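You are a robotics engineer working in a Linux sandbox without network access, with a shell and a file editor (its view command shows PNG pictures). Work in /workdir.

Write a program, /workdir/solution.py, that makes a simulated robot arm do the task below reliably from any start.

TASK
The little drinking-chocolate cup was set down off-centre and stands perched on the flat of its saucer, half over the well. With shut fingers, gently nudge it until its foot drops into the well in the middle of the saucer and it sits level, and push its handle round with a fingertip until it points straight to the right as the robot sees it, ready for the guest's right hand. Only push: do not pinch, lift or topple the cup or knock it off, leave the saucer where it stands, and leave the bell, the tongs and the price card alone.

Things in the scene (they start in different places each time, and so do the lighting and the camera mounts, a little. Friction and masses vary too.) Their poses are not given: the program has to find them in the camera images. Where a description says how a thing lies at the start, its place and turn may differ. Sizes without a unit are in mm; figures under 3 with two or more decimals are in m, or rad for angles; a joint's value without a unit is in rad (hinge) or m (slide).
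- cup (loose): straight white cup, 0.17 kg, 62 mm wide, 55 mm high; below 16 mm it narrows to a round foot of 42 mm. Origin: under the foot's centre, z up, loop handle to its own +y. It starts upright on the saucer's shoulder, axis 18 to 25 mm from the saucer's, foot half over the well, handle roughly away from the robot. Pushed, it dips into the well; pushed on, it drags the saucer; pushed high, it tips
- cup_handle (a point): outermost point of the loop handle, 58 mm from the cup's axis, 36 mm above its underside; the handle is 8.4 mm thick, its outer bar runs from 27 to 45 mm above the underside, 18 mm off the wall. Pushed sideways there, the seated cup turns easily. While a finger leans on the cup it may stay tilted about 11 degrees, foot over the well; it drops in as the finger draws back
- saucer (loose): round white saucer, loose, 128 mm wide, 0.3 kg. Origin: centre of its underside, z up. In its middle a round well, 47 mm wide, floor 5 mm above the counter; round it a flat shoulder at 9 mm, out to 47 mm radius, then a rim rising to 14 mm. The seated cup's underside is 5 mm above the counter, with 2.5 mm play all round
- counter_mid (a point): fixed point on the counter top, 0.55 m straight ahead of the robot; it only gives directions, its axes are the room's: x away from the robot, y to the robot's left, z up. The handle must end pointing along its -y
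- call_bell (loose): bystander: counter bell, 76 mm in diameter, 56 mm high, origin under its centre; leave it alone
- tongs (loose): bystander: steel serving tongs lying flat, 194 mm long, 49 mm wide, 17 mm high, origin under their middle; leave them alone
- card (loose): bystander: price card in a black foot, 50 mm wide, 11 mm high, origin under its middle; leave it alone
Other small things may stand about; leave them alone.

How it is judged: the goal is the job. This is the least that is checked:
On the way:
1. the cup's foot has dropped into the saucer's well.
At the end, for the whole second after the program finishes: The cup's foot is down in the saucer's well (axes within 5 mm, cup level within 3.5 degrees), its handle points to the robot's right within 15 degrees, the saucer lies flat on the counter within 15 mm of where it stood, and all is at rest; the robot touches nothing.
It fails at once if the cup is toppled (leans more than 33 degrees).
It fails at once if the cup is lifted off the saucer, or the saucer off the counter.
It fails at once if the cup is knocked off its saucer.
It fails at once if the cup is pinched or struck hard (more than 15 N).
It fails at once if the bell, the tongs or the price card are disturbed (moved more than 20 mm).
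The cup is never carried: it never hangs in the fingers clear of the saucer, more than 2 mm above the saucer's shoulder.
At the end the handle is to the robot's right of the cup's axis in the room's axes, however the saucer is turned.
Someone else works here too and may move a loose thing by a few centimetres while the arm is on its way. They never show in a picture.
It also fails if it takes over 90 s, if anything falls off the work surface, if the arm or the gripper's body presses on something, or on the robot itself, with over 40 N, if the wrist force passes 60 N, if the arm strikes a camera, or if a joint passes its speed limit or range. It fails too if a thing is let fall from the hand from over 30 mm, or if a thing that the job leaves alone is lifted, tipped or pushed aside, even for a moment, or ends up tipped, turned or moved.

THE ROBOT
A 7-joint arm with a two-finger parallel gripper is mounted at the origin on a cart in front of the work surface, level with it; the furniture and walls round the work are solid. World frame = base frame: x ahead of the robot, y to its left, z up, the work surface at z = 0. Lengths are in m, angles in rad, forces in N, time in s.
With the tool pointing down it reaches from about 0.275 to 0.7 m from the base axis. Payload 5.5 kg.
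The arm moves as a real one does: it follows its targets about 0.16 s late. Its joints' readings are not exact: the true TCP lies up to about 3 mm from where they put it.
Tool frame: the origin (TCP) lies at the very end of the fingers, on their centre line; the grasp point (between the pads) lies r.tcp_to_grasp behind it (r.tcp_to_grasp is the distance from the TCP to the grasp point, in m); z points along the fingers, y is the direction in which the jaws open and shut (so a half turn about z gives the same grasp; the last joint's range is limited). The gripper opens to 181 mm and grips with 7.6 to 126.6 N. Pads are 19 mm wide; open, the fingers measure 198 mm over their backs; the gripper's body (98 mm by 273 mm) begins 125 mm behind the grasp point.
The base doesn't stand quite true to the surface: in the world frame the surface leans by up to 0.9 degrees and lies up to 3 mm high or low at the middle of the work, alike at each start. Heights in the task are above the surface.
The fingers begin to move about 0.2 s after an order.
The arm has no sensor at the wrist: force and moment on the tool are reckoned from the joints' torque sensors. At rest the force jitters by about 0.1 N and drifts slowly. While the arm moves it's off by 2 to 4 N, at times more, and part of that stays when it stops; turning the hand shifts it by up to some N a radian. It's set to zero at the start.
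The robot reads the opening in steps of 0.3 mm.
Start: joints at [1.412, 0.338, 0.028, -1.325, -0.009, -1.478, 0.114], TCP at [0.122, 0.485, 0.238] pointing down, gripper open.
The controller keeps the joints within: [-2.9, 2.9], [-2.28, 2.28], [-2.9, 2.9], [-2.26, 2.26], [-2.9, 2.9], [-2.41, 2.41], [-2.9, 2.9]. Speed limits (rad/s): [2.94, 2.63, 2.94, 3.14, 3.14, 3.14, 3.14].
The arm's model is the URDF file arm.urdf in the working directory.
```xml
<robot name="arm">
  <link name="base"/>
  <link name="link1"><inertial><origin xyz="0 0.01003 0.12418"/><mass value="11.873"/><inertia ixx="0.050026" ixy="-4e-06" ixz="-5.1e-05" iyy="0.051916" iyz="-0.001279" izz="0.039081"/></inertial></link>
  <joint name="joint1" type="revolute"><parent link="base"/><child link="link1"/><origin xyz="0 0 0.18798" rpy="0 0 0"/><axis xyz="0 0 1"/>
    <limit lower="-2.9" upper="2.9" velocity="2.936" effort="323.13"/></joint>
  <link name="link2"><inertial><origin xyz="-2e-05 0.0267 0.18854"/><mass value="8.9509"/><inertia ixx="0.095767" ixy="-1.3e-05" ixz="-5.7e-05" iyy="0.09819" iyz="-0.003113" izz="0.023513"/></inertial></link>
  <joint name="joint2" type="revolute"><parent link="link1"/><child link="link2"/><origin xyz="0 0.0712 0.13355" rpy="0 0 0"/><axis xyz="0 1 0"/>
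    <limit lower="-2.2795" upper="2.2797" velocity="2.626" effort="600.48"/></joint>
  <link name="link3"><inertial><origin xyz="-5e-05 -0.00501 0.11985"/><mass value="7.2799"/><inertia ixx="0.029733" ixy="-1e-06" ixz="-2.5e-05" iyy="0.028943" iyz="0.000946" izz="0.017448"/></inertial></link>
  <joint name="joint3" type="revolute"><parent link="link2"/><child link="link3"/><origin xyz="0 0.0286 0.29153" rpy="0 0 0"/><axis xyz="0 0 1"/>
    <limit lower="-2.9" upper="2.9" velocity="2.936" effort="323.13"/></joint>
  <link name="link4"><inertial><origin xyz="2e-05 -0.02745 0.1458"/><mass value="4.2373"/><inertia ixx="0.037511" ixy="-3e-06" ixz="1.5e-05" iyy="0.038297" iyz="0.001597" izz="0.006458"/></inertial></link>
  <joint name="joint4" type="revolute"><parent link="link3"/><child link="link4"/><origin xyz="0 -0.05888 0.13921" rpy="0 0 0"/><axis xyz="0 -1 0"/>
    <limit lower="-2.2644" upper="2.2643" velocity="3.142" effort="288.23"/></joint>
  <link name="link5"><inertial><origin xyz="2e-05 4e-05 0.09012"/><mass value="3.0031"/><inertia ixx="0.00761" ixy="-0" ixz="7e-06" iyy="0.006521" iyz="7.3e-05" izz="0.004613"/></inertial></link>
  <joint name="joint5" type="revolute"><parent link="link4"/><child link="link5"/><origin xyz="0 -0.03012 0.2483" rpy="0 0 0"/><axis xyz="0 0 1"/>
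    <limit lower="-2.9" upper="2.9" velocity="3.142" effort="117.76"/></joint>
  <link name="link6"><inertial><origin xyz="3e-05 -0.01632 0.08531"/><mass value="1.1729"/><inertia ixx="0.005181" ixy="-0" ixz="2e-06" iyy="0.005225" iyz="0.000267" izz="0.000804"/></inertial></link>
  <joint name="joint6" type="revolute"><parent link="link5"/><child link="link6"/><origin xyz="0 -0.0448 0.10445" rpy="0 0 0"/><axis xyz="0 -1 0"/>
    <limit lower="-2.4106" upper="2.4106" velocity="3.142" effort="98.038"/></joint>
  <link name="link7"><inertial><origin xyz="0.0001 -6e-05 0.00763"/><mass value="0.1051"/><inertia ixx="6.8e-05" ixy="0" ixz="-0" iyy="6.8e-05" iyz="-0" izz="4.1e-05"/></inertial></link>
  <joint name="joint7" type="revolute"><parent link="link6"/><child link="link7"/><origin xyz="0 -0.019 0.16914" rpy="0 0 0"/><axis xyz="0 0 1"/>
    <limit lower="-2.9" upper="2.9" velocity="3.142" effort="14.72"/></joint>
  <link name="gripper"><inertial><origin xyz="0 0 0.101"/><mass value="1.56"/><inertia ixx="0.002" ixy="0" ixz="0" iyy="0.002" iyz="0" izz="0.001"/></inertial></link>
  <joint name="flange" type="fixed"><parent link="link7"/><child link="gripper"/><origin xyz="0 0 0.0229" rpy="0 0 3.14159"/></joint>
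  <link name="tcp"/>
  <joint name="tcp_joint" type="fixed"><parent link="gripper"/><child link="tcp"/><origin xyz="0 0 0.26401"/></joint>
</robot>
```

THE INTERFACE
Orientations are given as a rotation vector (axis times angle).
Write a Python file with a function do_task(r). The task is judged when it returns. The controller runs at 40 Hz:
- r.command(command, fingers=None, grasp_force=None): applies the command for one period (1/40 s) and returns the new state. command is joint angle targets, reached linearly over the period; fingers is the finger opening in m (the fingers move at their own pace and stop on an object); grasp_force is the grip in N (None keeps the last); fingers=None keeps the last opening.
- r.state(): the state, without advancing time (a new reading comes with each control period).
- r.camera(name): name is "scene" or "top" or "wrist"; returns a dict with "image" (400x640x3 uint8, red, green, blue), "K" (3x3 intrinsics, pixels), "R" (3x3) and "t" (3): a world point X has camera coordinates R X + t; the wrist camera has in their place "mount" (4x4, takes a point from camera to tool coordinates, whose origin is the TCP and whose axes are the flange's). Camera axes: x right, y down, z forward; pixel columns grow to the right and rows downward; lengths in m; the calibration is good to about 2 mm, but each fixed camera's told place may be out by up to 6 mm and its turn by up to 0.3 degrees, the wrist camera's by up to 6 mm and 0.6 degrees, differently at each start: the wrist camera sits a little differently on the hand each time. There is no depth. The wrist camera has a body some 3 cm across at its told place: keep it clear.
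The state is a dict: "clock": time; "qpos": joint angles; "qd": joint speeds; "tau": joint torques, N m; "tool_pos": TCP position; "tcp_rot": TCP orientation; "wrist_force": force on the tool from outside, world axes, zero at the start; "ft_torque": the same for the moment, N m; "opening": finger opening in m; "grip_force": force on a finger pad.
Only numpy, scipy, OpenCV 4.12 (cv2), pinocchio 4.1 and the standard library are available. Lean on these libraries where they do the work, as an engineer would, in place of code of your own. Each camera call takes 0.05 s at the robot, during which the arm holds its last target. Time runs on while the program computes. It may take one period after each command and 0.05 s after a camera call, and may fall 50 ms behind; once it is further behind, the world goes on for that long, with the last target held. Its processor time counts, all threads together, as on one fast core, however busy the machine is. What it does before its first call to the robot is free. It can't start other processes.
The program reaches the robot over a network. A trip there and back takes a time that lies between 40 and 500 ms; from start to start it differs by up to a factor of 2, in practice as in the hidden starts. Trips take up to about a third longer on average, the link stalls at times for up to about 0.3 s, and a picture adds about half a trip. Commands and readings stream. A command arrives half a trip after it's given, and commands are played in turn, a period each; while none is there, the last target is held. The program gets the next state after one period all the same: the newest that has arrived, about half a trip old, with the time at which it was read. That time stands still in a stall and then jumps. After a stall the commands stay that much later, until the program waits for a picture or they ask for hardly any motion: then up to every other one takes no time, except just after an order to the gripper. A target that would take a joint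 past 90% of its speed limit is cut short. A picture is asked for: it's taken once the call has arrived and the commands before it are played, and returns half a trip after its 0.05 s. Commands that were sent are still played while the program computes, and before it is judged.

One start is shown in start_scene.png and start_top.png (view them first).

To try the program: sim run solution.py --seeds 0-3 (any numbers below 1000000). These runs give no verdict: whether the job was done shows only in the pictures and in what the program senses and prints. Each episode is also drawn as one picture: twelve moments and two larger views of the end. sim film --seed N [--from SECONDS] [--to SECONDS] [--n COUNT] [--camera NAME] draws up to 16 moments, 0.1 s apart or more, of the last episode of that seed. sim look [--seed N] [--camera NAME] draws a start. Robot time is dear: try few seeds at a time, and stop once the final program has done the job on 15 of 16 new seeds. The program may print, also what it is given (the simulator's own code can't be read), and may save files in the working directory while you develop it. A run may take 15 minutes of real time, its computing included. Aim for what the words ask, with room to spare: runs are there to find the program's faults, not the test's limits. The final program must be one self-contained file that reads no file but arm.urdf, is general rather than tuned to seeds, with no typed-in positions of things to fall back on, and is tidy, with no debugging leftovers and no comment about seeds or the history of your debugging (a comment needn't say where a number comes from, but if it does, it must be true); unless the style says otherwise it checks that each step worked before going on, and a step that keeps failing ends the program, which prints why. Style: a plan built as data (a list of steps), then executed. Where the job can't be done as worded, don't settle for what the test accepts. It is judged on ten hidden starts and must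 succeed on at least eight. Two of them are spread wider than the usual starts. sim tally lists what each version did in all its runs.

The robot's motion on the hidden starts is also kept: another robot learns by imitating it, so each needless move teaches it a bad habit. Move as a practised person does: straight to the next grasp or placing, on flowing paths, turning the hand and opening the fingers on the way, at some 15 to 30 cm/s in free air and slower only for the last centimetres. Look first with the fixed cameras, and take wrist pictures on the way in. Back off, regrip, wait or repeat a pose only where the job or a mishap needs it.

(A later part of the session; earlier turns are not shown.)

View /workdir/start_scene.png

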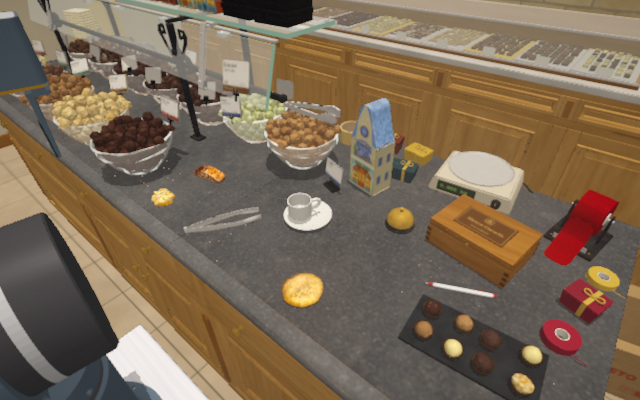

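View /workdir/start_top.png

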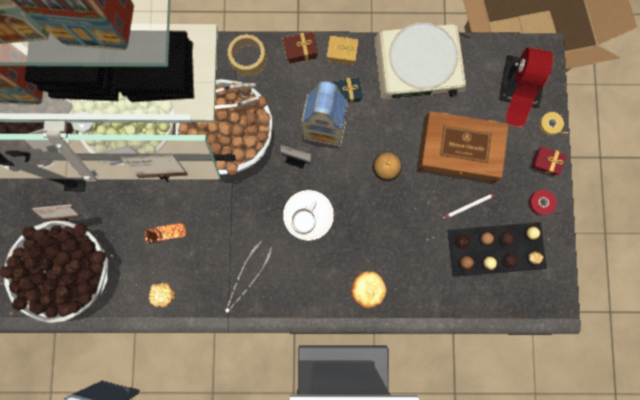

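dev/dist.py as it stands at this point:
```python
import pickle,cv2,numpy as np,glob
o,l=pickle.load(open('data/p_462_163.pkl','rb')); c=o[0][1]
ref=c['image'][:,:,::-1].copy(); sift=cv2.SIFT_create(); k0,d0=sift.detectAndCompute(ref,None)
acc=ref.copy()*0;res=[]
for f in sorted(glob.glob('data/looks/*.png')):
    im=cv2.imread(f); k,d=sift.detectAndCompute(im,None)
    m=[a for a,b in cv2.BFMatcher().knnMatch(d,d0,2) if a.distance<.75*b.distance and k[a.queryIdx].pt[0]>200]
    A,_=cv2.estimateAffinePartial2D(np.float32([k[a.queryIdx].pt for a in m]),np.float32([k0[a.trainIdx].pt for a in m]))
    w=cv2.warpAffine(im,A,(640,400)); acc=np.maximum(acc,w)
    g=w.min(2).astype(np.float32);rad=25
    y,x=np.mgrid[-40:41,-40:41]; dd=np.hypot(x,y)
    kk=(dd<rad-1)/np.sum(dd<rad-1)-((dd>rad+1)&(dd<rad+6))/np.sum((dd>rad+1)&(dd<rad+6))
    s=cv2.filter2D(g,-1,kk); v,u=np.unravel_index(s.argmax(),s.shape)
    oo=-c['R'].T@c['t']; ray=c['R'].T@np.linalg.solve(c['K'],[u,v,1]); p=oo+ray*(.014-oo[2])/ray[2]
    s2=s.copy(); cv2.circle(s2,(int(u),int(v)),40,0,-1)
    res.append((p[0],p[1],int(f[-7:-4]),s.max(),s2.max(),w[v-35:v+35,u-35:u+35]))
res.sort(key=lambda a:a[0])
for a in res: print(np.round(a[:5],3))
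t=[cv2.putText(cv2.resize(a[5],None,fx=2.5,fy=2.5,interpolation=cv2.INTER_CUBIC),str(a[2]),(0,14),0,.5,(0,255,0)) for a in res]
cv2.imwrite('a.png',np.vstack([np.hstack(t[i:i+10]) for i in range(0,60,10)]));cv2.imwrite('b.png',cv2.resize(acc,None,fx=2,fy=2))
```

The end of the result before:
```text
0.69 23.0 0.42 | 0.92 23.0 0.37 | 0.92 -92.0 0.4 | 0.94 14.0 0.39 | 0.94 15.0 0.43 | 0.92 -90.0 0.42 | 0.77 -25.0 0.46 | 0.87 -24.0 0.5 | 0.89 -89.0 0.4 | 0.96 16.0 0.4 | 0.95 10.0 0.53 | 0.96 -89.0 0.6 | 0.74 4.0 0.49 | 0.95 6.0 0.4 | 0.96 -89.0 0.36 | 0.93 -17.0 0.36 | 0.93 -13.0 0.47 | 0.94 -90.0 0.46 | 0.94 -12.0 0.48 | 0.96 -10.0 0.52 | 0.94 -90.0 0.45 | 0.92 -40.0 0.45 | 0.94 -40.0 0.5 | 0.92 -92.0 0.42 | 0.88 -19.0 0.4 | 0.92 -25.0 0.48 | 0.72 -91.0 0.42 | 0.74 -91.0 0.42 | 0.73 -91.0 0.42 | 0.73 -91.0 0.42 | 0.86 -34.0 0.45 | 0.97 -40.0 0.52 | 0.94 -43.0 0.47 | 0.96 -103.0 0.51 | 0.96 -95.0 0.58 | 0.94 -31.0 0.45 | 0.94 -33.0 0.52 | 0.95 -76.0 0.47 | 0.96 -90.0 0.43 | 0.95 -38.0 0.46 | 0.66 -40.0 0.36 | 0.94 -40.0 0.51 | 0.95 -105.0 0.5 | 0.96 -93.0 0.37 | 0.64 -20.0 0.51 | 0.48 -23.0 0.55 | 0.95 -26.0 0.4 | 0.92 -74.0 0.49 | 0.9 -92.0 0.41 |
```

```bash
cd /workdir; cat solution.py; awk 'length>115' solution.py
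```

```text
"""Nudge a perched cup into the well of its saucer and push its handle round to the robot's right.

The top camera finds the saucer. The wrist camera, calibrated on the robot's own fingers, measures
saucer, cup and handle from close by. The shut fingers push the cup low on its wall, draw back,
and circle round it, taking the handle with them. PLAN, at the end, lists the steps and their checks.
Lengths are in m, angles in rad; directions are measured from +x about +z.
"""
from dataclasses import dataclass
from typing import Callable, NamedTuple

import cv2
import numpy as np
import pinocchio as pin
from scipy.ndimage import map_coordinates
from scipy.optimize import least_squares
from scipy.signal import convolve
from scipy.spatial.transform import Rotation

# Saucer; heights above the counter.
SAUCER_RADIUS = 0.064
SAUCER_EDGE_Z = 0.013
SHOULDER_Z = 0.009
WELL_Z = 0.005

# Cup; heights above its underside.
CUP_RADIUS = 0.031
HANDLE_HALF = 0.0042
HANDLE_BAR_TOP = 0.045
# Circles seen inside the cup: radius, height, and +1 if it gets brighter outwards, -1 if darker.
LIP, BOWL, FLOOR = (0.0284, 0.053, 1), (0.0279, 0.018, -1), (0.0239, 0.0143, -1)

# Half the section of the shut fingertips, along the tool's x and y.
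TIP_HALF = np.array([0.0095, 0.0085])
# Corners, in tool axes, of a hull round the shut fingers.
FINGER_HULL = np.array([(sx * x, sy * y, z) for x, y, z in [(0.011, 0.01, 0.001), (0.02, 0.025, -0.11)]
                        for sx in (1, -1) for sy in (1, -1)])

# Motion; heights are the fingertip's, above the counter.
PERIOD = 1 / 40
TRAVEL_SPEED, NEAR_SPEED, TURN_SPEED, NUDGE_SPEED = 0.28, 0.15, 0.055, 0.03
ACCELERATION = 0.6
FORCE_LIMIT = 20.0
LOOK_Z, CLEAR_Z, TURN_Z, NUDGE_Z = 0.09, 0.08, 0.041, 0.026
STAND_OFF = 0.012           # gap between fingertip and cup on the way down
NUDGE_PAST = 0.004          # how far the nudge goes beyond the cup's seated place
HANDLE_BERTH = 0.75         # a nudge keeps at least this angle from the handle
ORBIT_RADIUS = 0.056        # the circle on which the fingertip goes round the cup
TURN_YAW = np.radians(23)   # of the hand while it circles; keeps its long side clear of the display
FULL_LEAN = np.radians([11, -16])   # about x and y: to the right and back towards the robot

# What counts as done.
HANDLE_GOAL = -np.pi / 2
HANDLE_TOLERANCE = np.radians(9)
SEATED_OFFSET = 0.0045
SEATED_TILT = np.radians(3.4)
SAUCER_DRIFT = 0.015

UP = np.array([0.0, 0.0, 1.0])


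class Failure(Exception):
    """The job cannot go on; the message says why."""


# ---------------------------------------------------------------- geometry

def rigid(rotvec, origin):
    pose = np.eye(4)
    pose[:3, :3], pose[:3, 3] = Rotation.from_rotvec(rotvec).as_matrix(), origin
    return pose


def heading(angle):
    """Horizontal unit vector(s) in the given direction(s)."""
    return np.stack([np.cos(angle), np.sin(angle), np.zeros_like(angle)], -1)


def bearing(vector):
    return np.arctan2(vector[1], vector[0])


def wrap(angle):
    return (angle + np.pi) % (2 * np.pi) - np.pi


def attitude(yaw, lean):
    """Tool rotation: fingers down, turned by yaw, then leaned about the world's x and y."""
    return pin.exp3(np.r_[lean, 0.0]) @ pin.rpy.rpyToMatrix(np.pi, 0.0, yaw)


def lean_at(saucer):
    """Lean of the hand for work on this saucer. Far out, leaning keeps the wide hand and its camera
    off the display at the back of the counter; close in, the elbow's range leaves no room for it."""
    return FULL_LEAN * np.interp(np.hypot(*saucer[:2]), [0.44, 0.62], [0.0, 1.0])


# ---------------------------------------------------------------- vision

@dataclass
class View:
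    """A one-channel picture with its camera's intrinsics and pose."""
    image: np.ndarray
    K: np.ndarray
    pose: np.ndarray

    def project(self, points):
        local = (points - self.pose[:3, 3]) @ self.pose[:3, :3]
        return local[..., :2] / local[..., 2:] * np.diag(self.K)[:2] + self.K[:2, 2]

    def read(self, pixels):
        """Brightness at the pixels; NaN outside the picture."""
        return map_coordinates(self.image, [pixels[..., 1], pixels[..., 0]], order=1, cval=np.nan)

    def without(self, corners):
        """The same view with what lies behind the hull of these points blanked out."""
        hull = cv2.convexHull(self.project(corners).round().astype(np.int32))
        hidden = cv2.fillConvexPoly(np.zeros(self.image.shape, np.uint8), hull, 1)
        return View(np.where(hidden, np.nan, self.image), self.K, self.pose)

    def contrast(self, bright, dark):
        """How surely each point of `bright` is brighter than its partner in `dark`: -1 to 1."""
        step = np.nan_to_num(self.read(self.project(bright)) - self.read(self.project(dark)))
        return step / (np.abs(step) + 2.0)

    def ring_scores(self, grid, radius, softness):
        """For each point of a level grid, how well the circle round it follows an edge that gets
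        brighter outwards: -1 to 1. Slopes above `softness` per cell all count alike, so a faint
        edge in the shade weighs as much as the edge of a shadow."""
        cell = grid[0, 1, 0] - grid[0, 0, 0]
        plan = cv2.remap(self.image, self.project(grid).astype(np.float32), None, cv2.INTER_LINEAR,
                         borderMode=cv2.BORDER_REPLICATE)
        gx, gy = (cv2.Sobel(plan, cv2.CV_32F, dx, 1 - dx, scale=1 / 8) for dx in (1, 0))
        slope = np.hypot(gx, gy) + softness
        half = int(radius / cell) + 3
        y, x = np.mgrid[-half:half + 1, -half:half + 1]
        distance = np.hypot(x, y) + 1e-9
        ring = np.exp(-0.5 * ((distance - radius / cell) / 0.8) ** 2)
        ring /= ring.sum() * distance
        return cv2.filter2D(gx / slope, -1, ring * x) + cv2.filter2D(gy / slope, -1, ring * y)


def whiteness(shot):
    """The darkest colour channel: it sets white china apart and is the last to be overexposed."""
    return shot["image"].min(axis=2).astype(np.float32)


def level_grid(centre, half, cell):
    steps = np.arange(-half, half + cell / 2, cell)
    return np.stack(np.broadcast_arrays(centre[0] + steps, centre[1] + steps[:, None], centre[2]), -1)


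def peak(scores, grid):
    """The grid point with the best score, and that score."""
    index = np.unravel_index(scores.argmax(), scores.shape)
    return grid[index], scores[index]


def fit_outline(view, points, tangents, place, guess, spread, reaches):
    """Fit a model's outline to the picture's edges, searching ever fewer pixels (`reaches`) across it.
    place(params, points) gives pixels; the dark side is to the right of the tangents in the picture.
    Returns the parameters and the share of the outline that lies on an edge."""
    params = guess
    for reach in reaches:
        pixels = place(params, points)
        along = place(params, points + 1e-4 * tangents) - pixels
        across = along[:, ::-1] * (1, -1) / np.linalg.norm(along, axis=1, keepdims=True)
        steps = np.arange(-reach - 0.75, reach + 0.8, 0.25)
        profile = view.read(pixels[:, None] + steps[:, None] * across[:, None])
        rise = profile[:, 6:] - profile[:, :-6]
        seen = np.isfinite(rise).all(axis=1)
        edge = pixels + steps[3:-3][np.nan_to_num(rise).argmax(axis=1), None] * across

        def misfit(p):
            return np.r_[2 * ((place(p, points) - edge) * across).sum(axis=1)[seen], (p - guess) / spread]

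        fit = least_squares(misfit, params, loss="cauchy", x_scale=spread, max_nfev=8)
        params = fit.x
    return params, np.sum(np.abs(fit.fun[:seen.sum()]) < 2.0) / len(points)


def calibrate_mount(shot, opening):
    """Correct the wrist camera's told mount by fitting the outline of the open fingers."""
    # One finger's edges in tool axes, y counted from its pad: two ends and a number of samples.
    edges = [((0.007, 0, 0), (-0.007, 0, 0), 10),
             ((-0.0093, 0, -0.005), (-0.0093, 0, -0.055), 12),
             ((0.0095, 0.0105, -0.05), (0.0095, 0.0081, -0.003), 12),
             ((0.0095, 0.007, 0), (0.0095, 0.004, 0), 4)]
    points = np.vstack([np.linspace(a, b, n) for a, b, n in edges]) + (0, opening / 2, 0)
    tangents = np.vstack([np.tile(np.subtract(a, b), (n, 1)) for a, b, n in edges])
    mirror = np.array([1, -1, 1])
    view = View(np.sqrt(shot["image"][:, :, 0].astype(np.float32)), shot["K"], shot["mount"])

    def mount(p):
        return shot["mount"] @ rigid(p[:3], p[3:])

    params, support = fit_outline(
        view, np.vstack([points, points * mirror]), np.vstack([tangents, -tangents * mirror]),
        lambda p, x: View(view.image, view.K, mount(p)).project(x),
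        np.zeros(6), np.repeat([0.005, 0.004], 3), (14, 6, 3, 2))
    return mount(params) if support > 0.7 else None


def find_from_above(shot):
    """Rough places of saucer and cup on the counter, from the top camera; None if not seen."""
    pose = np.linalg.inv(np.vstack([np.c_[shot["R"], shot["t"]], [0, 0, 0, 1]]))
    view = View(whiteness(shot), shot["K"], pose)
    grid = level_grid(np.array([0.5, 0.0, SAUCER_EDGE_Z]), 0.36, 0.002)    # the arm's reach
    edge, score = peak(-view.ring_scores(grid, SAUCER_RADIUS, 15.0), grid)
    if score < 0.4:
        return None
    saucer = edge - SAUCER_EDGE_Z * UP
    # From so far the cup's inner wall shows as one dark ring.
    grid = level_grid(saucer + 0.045 * UP, 0.07, 0.001)
    scores = view.ring_scores(grid, CUP_RADIUS, 2.0) - view.ring_scores(grid, CUP_RADIUS - 0.006, 2.0)
    scores[np.linalg.norm((grid - saucer)[..., :2], axis=2) > 0.03] = -np.inf
    return saucer, np.r_[peak(scores, grid)[0][:2], saucer[2]]


def find_saucer(view, guess):
    """Centre of the saucer's underside, from the size and place of its edge; None if not seen."""
    view = View(np.log(view.image + 8), view.K, view.pose)
    grid = level_grid(guess + SAUCER_EDGE_Z * UP, 0.15, 0.002)
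    rough, _ = peak(-view.ring_scores(grid, SAUCER_RADIUS, 0.1), grid)
    angles = np.linspace(0, 2 * np.pi, 120, endpoint=False)
    edge, support = fit_outline(
        view, SAUCER_RADIUS * heading(angles), heading(angles + np.pi / 2),
        lambda p, x: view.project(p + x), rough, np.array([0.01, 0.01, 0.005]), (6, 3, 2))
    return edge - SAUCER_EDGE_Z * UP if support > 0.5 else None


class Cup(NamedTuple):
    foot: np.ndarray    # centre of its bottom
    axis: np.ndarray    # unit vector, upwards
    handle: float       # direction of the handle

    @property
    def tilt(self):
        return np.arccos(self.axis[2])


def find_cup(view, saucer, fingers, expected_handle):
    """The cup on the saucer, from the circles at its lip and at its bottom; None if not seen."""
    def search(circles, centre, half):
        """The foot's place, within `half` of centre, at which an upright cup shows these circles."""
        grid = level_grid(centre, half + CUP_RADIUS + 0.003, 0.0005)
        scores = sum(sign * view.ring_scores(grid + height * UP, radius, 1.0)
                     for radius, height, sign in circles) / len(circles)
        scores[np.linalg.norm(grid - centre, axis=2) > half] = -np.inf
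        return peak(scores, grid)

    rough, _ = search([LIP], saucer + (WELL_Z + SHOULDER_Z) / 2 * UP, 0.04)
    rests_on = SHOULDER_Z if np.hypot(*(rough - saucer)[:2]) > 0.01 else WELL_Z
    by_lip, lip_score = search([LIP], np.r_[rough[:2], saucer[2] + rests_on], 0.003)
    foot, bottom_score = search([BOWL, FLOOR], by_lip, 0.009)
    if lip_score < 0.3 or bottom_score < 0.2:
        return None
    axis = by_lip - foot + (LIP[1] - (BOWL[1] + FLOOR[1]) / 2) * UP
    axis /= np.linalg.norm(axis)
    handle = find_handle(view.without(fingers), by_lip + LIP[1] * UP, axis, expected_handle)
    return None if handle is None else Cup(foot, axis, handle)


def find_handle(view, lip, axis, expected):
    """Direction of the handle: a round bar with a round end, brightest along its back; None if not seen.
    Candidates far from the expected direction need the clearer picture."""
    angles = np.radians(np.arange(-180.0, 180.0))[:, None]
    tipped = pin.exp3(np.cross(UP, axis)).T
    out, side = heading(angles) @ tipped, heading(angles + np.pi / 2) @ tipped
    round_end = heading(angles + np.linspace(-1.2, 1.2, 9)) @ tipped
    back = lip - 0.006 * axis + np.linspace(0.035, 0.052, 16)[:, None] * out
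    end = lip - 0.009 * axis + 0.0525 * out

    def edge_score(middle, outward):
        inside, edge, outside = (middle + share * HANDLE_HALF * outward for share in (0.4, 0.85, 1.25))
        return (view.contrast(inside, edge) + np.abs(view.contrast(outside, edge))).mean(axis=1) / 2

    scores = (edge_score(back, side) + edge_score(back, -side) + edge_score(end, round_end)) / 3
    best = np.argmax(scores + 0.15 * np.cos(angles[:, 0] - expected))
    return angles[best, 0] if scores[best] > 0.4 else None


# ---------------------------------------------------------------- motion

class Waypoint(NamedTuple):
    point: np.ndarray
    yaw: float
    speed: float        # on the way to this waypoint


class Arm:
    """Streams smooth fingertip paths. A pose is [x, y, z, yaw, lean about x, lean about y]."""

    def __init__(self, robot):
        self.robot = robot
        self.model = pin.buildModelFromUrdf("arm.urdf")
        self.data = self.model.createData()
        self.tcp = self.model.getFrameId("tcp")
        state = robot.state()
        self.q = np.array(state["qpos"])
        self.pose = np.r_[state["tool_pos"], bearing(pin.exp3(np.array(state["tcp_rot"]))[:, 0]), 0.0, 0.0]

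    def joints_for(self, pose):
        """Joint angles next to the present ones; the spare joint keeps the elbow up."""
        q, rotation = self.q.copy(), attitude(pose[3], pose[4:])
        for drift in (0.03, 0.0, 0.0):
            jacobian = pin.computeFrameJacobian(self.model, self.data, q, self.tcp, pin.LOCAL_WORLD_ALIGNED)
            now = pin.updateFramePlacement(self.model, self.data, self.tcp)
            error = np.r_[pose[:3] - now.translation, pin.log3(rotation @ now.rotation.T)]
            upright = -drift * q[2] * np.eye(7)[2]
            q += upright + np.linalg.lstsq(jacobian, error - jacobian @ upright, rcond=None)[0]
        if np.linalg.norm(error) > 0.001 or np.any(np.abs(q) > self.model.upperPositionLimit - 0.01):
            raise Failure(f"the point {np.round(pose[:3], 3)} is out of reach")
        return q

    def timed_path(self, waypoints, lean):
        """One pose per period through the waypoints, with limited acceleration and rounded corners."""
        poses = np.array([self.pose] + [np.r_[w.point, w.yaw, lean] for w in waypoints])
        lengths = np.linalg.norm(np.diff(poses, axis=0) * [1, 1, 1, 0.07, 0.07, 0.07], axis=1)
        knots = np.r_[0, np.cumsum(lengths + 1e-6)]
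        s = np.linspace(0, knots[-1], int(knots[-1] / 0.0005) + 3)
        limit = np.array([w.speed for w in waypoints])[np.searchsorted(knots[1:-1], s)] ** 2
        limit[[0, -1]] = 0.0
        ramp = 2 * ACCELERATION * s
        speeding = np.minimum.accumulate(limit - ramp) + ramp
        braking = np.minimum.accumulate((limit + ramp)[::-1])[::-1] - ramp
        speed = np.sqrt(np.minimum(speeding, braking).clip(0))
        times = np.r_[0, np.cumsum(2 * np.diff(s) / (speed[1:] + speed[:-1]))]
        window = np.hanning(11)[1:-1, None]
        margin = (len(window) - 1) * PERIOD
        along = np.interp(np.arange(-margin, times[-1] + margin + PERIOD, PERIOD), times, s)
        path = np.column_stack([np.interp(along, knots, column) for column in poses.T])
        return convolve(path, window / window.sum(), "valid", "direct")

    def follow(self, waypoints, lean):
        """Move through the waypoints with the fingers shut and let the arm catch up."""
        path = self.timed_path(waypoints, lean)
        for pose in path:
            self.q, self.pose = self.joints_for(pose), pose
            state = self.robot.command(self.q, fingers=0.0, grasp_force=10.0)
            if np.linalg.norm(state["wrist_force"]) > FORCE_LIMIT:
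                self.robot.command(state["qpos"])
                raise Failure(f"the hand met something near {np.round(state['tool_pos'], 3)}")
        for _ in range(7):
            self.robot.command(self.q)


# ---------------------------------------------------------------- the job

class Job:
    """What is known of the scene, the actions that change it, and the checks on them."""

    def __init__(self, robot):
        self.robot = robot
        self.arm = Arm(robot)
        self.mount = None           # the wrist camera's calibrated mount
        self.saucer = None          # centre of the saucer's underside
        self.cup_side = None        # direction from the saucer's axis to the cup's, seen from above
        self.cup = None             # as of the last wrist picture
        self.expected_handle = 0.0  # the handle starts out roughly away from the robot
        self.saucer_home = None     # where the saucer stood when the cup was first touched

    def survey(self):
        found = find_from_above(self.robot.camera("top"))
        if found is not None:
            self.saucer, self.cup_side = found[0], bearing(found[1] - found[0])

    def calibrate(self):
        self.mount = calibrate_mount(self.robot.camera("wrist"), self.robot.state()["opening"])

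    def move_and_look(self, waypoints, lean):
        """Make the move, then measure saucer and cup with the wrist camera."""
        self.arm.follow(waypoints, lean)
        shot, state = self.robot.camera("wrist"), self.robot.state()
        tool = rigid(state["tcp_rot"], state["tool_pos"])
        view = View(whiteness(shot), shot["K"], tool @ self.mount)
        fingers = FINGER_HULL @ tool[:3, :3].T + tool[:3, 3]
        saucer = find_saucer(view, self.saucer)
        self.cup = None if saucer is None else find_cup(view, saucer, fingers, self.expected_handle)
        if saucer is not None:
            self.saucer = saucer
        if self.cup is not None:
            self.expected_handle = self.cup.handle

    def at(self, direction, radius, height):
        """The point in the given direction and distance from the saucer's axis, above the counter."""
        return self.saucer + radius * heading(direction) + height * UP

    def rise(self):
        """Waypoints that bring the fingertip up clear of the cup, if it is not there already."""
        point, clear = self.arm.pose[:3], self.saucer[2] + CLEAR_Z
        return [Waypoint(np.r_[point[:2], clear], self.arm.pose[3], NEAR_SPEED)] if point[2] < clear else []

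    def approach(self):
        """Go to where the camera looks down on the cup, over the place where the nudge begins.
        If the cup was not made out from there, look from a little higher and further back."""
        aside = np.clip(wrap(self.cup_side - np.pi), -0.7, 0.7)
        point = self.at(np.pi + aside, 0.078, LOOK_Z)
        if np.linalg.norm(point - self.arm.pose[:3]) < 0.01:
            point = self.at(np.pi + aside, 0.09, LOOK_Z + 0.03)
        self.move_and_look(self.rise() + [Waypoint(point, aside, TRAVEL_SPEED)], lean_at(self.saucer))

    def nudge(self):
        """Push the cup low on its wall straight to the middle of the saucer, then draw back."""
        if self.saucer_home is None:
            self.saucer_home = self.saucer
        wall = self.cup_offset() + CUP_RADIUS
        offset = self.cup.foot - self.saucer
        if self.cup.tilt > SEATED_TILT:     # a cup that hangs on the well's edge leans away from that edge
            offset = offset - 0.04 * self.cup.axis
        from_handle = wrap(bearing(offset) - self.cup.handle)
        side = self.cup.handle + np.copysign(max(abs(from_handle), HANDLE_BERTH), from_handle)
        # A flat of the fingertips meets the cup squarely: the front one if the cup is on the near side.
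        yaw = wrap(side - np.pi) if abs(wrap(side - np.pi)) < 1.0 else wrap(4 * side) / 4
        # The fingers must not lean over the cup, or they would push on its lip.
        lean, across = lean_at(self.saucer), heading(side + np.pi / 2)[:2]
        lean = lean - min(0.0, lean @ across) * across
        flats = attitude(yaw, lean)[:, :2].T * TIP_HALF[:, None]
        flat = min([*flats, *-flats], key=lambda middle: middle @ heading(side))

        def touch(radius, height):
            return self.at(side, radius, height) - flat

        start = touch(wall + STAND_OFF, NUDGE_Z + 0.008)
        way_in = self.rise() + [Waypoint(touch(wall + STAND_OFF, CLEAR_Z), yaw, NEAR_SPEED)]
        if np.linalg.norm(start - self.arm.pose[:3]) < 0.02:
            way_in = []
        self.move_and_look(way_in + [
            Waypoint(start, yaw, NEAR_SPEED),
            Waypoint(touch(wall + 0.004, NUDGE_Z), yaw, TURN_SPEED),
            Waypoint(touch(CUP_RADIUS - NUDGE_PAST, NUDGE_Z), yaw, NUDGE_SPEED),
            Waypoint(touch(CUP_RADIUS + 0.004, NUDGE_Z), yaw, NUDGE_SPEED),
            Waypoint(self.at(side, ORBIT_RADIUS, TURN_Z), yaw, NEAR_SPEED)], lean)

    def contact_angle(self, handle, sense):
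        """Where on its circle the fingertip is when it pushes a handle lying in the given direction;
        sense is +1 for an anticlockwise push, -1 for a clockwise one."""
        push = heading(handle + sense * np.pi / 2)
        x, y, z = push @ attitude(TURN_YAW, lean_at(self.saucer))
        overhang = max(0.0, -z * (WELL_Z + HANDLE_BAR_TOP - TURN_Z))
        gap = TIP_HALF @ np.abs([x, y]) + overhang + HANDLE_HALF
        return handle - sense * np.arcsin(gap / ORBIT_RADIUS)

    def turn(self):
        """Circle round the cup, take the handle along to the right, and withdraw over it."""
        error = wrap(self.cup.handle - HANDLE_GOAL)
        sense = -np.sign(error)
        meet = self.contact_angle(HANDLE_GOAL + error, sense) - sense * 0.15
        end = self.contact_angle(HANDLE_GOAL, sense)
        release = end - sense * 0.12

        def arc(start, stop, speed, yaw):
            """Along the circle, turning the hand from `yaw` over the first half."""
            shares = np.linspace(0, 1, int(abs(stop - start) / 0.08) + 2)[1:]
            return [Waypoint(self.at(start + share * (stop - start), ORBIT_RADIUS, TURN_Z),
                             np.interp(share, [0, 0.5], [yaw, TURN_YAW]), speed) for share in shares]

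        run_up = (sense * (meet - bearing(self.arm.pose[:3] - self.saucer))) % (2 * np.pi)
        if self.rise() and run_up < 1.4 * np.pi:
            way_in = arc(meet - sense * run_up, meet, NEAR_SPEED, self.arm.pose[3])
        else:
            way_in = self.rise() + [
                Waypoint(self.at(meet - sense * 0.1, ORBIT_RADIUS, height), TURN_YAW, NEAR_SPEED)
                for height in (CLEAR_Z, TURN_Z)]
        way_out = [Waypoint(self.at(release, ORBIT_RADIUS, TURN_Z + 0.003), TURN_YAW, TURN_SPEED),
                   Waypoint(self.at(release, ORBIT_RADIUS, CLEAR_Z), TURN_YAW, NEAR_SPEED),
                   Waypoint(self.at(HANDLE_GOAL - 0.8, 0.07, LOOK_Z + 0.01), TURN_YAW, NEAR_SPEED)]
        self.expected_handle = HANDLE_GOAL
        self.move_and_look(way_in + arc(meet, end, TURN_SPEED, TURN_YAW) + way_out, lean_at(self.saucer))

    def cup_offset(self):
        return np.linalg.norm((self.cup.foot - self.saucer)[:2])

    def cup_seated(self):
        return self.cup_offset() < SEATED_OFFSET and self.cup.tilt < SEATED_TILT

    def handle_right(self):
        return abs(wrap(self.cup.handle - HANDLE_GOAL)) < HANDLE_TOLERANCE

    def saucer_drift(self):
        return 0.0 if self.saucer_home is None else np.linalg.norm((self.saucer - self.saucer_home)[:2])

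    def summary(self):
        if self.cup is None:
            return "no close view of the cup"
        return (f"cup {1000 * self.cup_offset():.1f} mm off centre, tilted {np.degrees(self.cup.tilt):.1f} deg, "
                f"handle {np.degrees(wrap(self.cup.handle - HANDLE_GOAL)):+.0f} deg from right, "
                f"saucer moved {1000 * self.saucer_drift():.1f} mm")


class Step(NamedTuple):
    name: str
    act: Callable[[Job], None]
    done: Callable[[Job], bool]
    tries: int


PLAN = [
    Step("find the saucer", Job.survey, lambda job: job.saucer is not None, 3),
    Step("calibrate the wrist camera", Job.calibrate, lambda job: job.mount is not None, 3),
    Step("get a close view of the cup", Job.approach, lambda job: job.cup is not None, 6),
    Step("nudge the cup into the well", Job.nudge, Job.cup_seated, 4),
    Step("turn the handle to the right", Job.turn, Job.handle_right, 3),
]


def execute(plan, job):
    """Carry out the first step whose check does not hold, until all hold."""
    tries = dict.fromkeys(plan, 0)
    while step := next((step for step in plan if not step.done(job)), None):
        if tries[step] == step.tries:
            raise Failure(f"could not {step.name} in {step.tries} tries")
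        tries[step] += 1
        step.act(job)
        print(f"{step.name}: " + (job.summary() if job.cup else "done" if step.done(job) else "failed"))
    if job.saucer_drift() > SAUCER_DRIFT:
        raise Failure("the saucer is no longer where it stood")


def do_task(r):
    job = Job(r)
    try:
        execute(PLAN, job)
    except Failure as failure:
        print(f"Stopped: {failure} ({job.summary()}).")
    else:
        print("Done: the cup sits in the well with its handle to the right.")
```

```bash
cd /workdir; python - <<'E'
s=open('solution.py').read()
def rep(a,b,n=1):
    global s
    assert s.count(a)==n,a
    s=s.replace(a,b)
rep('''            self.robot.command(self.q)

''','''            self.robot.command(self.q)

    def tool_pose(self):
        """The tool's measured pose after a move; a reading held up by a stall of the link is waited out."""
        state = self.robot.state()
        for _ in range(40):
            if np.linalg.norm(state["tool_pos"] - self.pose[:3]) < 0.005:
                return rigid(state["tcp_rot"], state["tool_pos"])
            state = self.robot.command(self.q)
        raise Failure(f"the arm did not arrive at {np.round(self.pose[:3], 3)}")

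''')
rep('''        shot, state = self.robot.camera("wrist"), self.robot.state()
        tool = rigid(state["tcp_rot"], state["tool_pos"])
''','''        shot = self.robot.camera("wrist")
        tool = self.arm.tool_pose()
''')
rep('''        path = self.timed_path(waypoints, lean)
        for pose in path:''','''        for pose in self.timed_path(waypoints, lean):''')
rep('''by fitting the outline of the open fingers."""''','''by fitting the outline of the open fingers; None if not seen."""''')
open('solution.py','w').write(s)
E
mkdir -p data/wl; for s in $(seq 110 149); do f=$(sim look --seed $s --camera wrist | awk '{print $2}'); mv $f data/wl/$s.png; done
python - <<'E'
import pickle,glob,solution
from solution import *
d=pickle.load(open(sorted(glob.glob('data/g*'))[0],'rb'))
fo=solution.fit_outline
def f(*a):
    p,s=fo(*a);print(round(s,2),(p[3:]*1e3).round(1),end=' | ');return p,s
solution.fit_outline=f
for n in sorted(glob.glob('data/wl/*')): calibrate_mount(dict(d['wrist'],image=cv2.imread(n)[:,:,::-1]),.18088)
print();pk=solution.peak;sc=[]
def g(s,gr):
    if s.shape[0]>300:
        t=s.copy();v,u=np.unravel_index(s.argmax(),s.shape);t[max(v-30,0):v+30,max(u-30,0):u+30]=0;sc.append((s.max(),t.max()))
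    return pk(s,gr)
solution.peak=g;a=[]
for n in sorted(glob.glob('data/looks/*')):
    S,C=find_from_above(dict(d['top'],image=cv2.imread(n)[:,:,::-1]));a.append(round(np.degrees(wrap(bearing(C-S)-np.pi))))
sc=np.array(sc);print(sc[:,0].min(),sc[:,1].max(),(sc[:,0]-sc[:,1]).min(),sorted(a))
E
```

```text
0.89 [ 0.6 -3.9  3.4] | 1.0 [ 0.4 -2.7  1.5] | 0.99 [-1.9 -0.7  2.8] | 0.99 [2.2 4.7 2.9] | 0.97 [ 0.1 -2.4 -2.1] | 0.97 [ 1.1  2.2 -3.7] | 0.97 [4.4 3.5 1.7] | 0.99 [ 2.3  3.2 -3.2] | 0.99 [ 2.3  0.7 -0.5] | 1.0 [-0.2 -6.2  2.1] | 1.0 [4.  0.3 0.2] | 0.87 [-0.2 -4.6  4.2] | 0.99 [-0.5 -1.6 -2.5] | 0.88 [ 1.1 -1.5  3.4] | 0.99 [ 1.3 -3.8 -1.5] | 1.0 [-1.8  0.   1.9] | 0.96 [ 3.2 -2.   0.7] | 0.99 [ 1.9 -1.4 -1.5] | 1.0 [-2.5  3.8  2.4] | 0.99 [ 4.3 -1.7 -1.4] | 0.99 [-3.9 -2.8 -0.3] | 0.96 [3.3 2.1 0.5] | 0.97 [-2.  -0.6  3.4] | 0.99 [1.  1.5 4.5] | 0.97 [ 4.5  2.2 -0.4] | 0.92 [ 2.5 -0.1 -4.3] | 1.0 [ 4.4  1.3 -0.9] | 0.99 [-1.1  4.5  2.1] | 1.0 [7.1 1.2 2.4] | 1.0 [ 4.5 -3.8  2.7] | 0.91 [ 2.4 -1.   3.4] | 0.99 [-0.4 -4.4  4.4] | 0.97 [-1.2 -3.6  1.2] | 0.99 [ 0.5  0.2 -3. ] | 0.96 [ 2.4  0.4 -4.1] | 0.97 [-0.3 -4.1  5.2] | 0.97 [-3.2 -2.5  0. ] | 0.97 [-0.3  0.6 -3.7] | 0.97 [1.2 2.5 3.6] | 0.99 [ 3.1 -1.8  5.8] | 
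0.6656407 0.18878073 0.50185454 [-37, -32, -32, -30, -28, -28, -27, -24, -24, -24, -23, -23, -22, -22, -21, -21, -19, -18, -18, -17, -16, -15, -14, -13, -13, -11, -9, -9, -8, -6, -5, -5, -3, -3, -3, -3, 0, 0, 0, 0, 0, 0, 2, 3, 3, 7, 8, 8, 9, 11, 13, 15, 19, 22, 24, 25, 32, 35, 36, 36]
```

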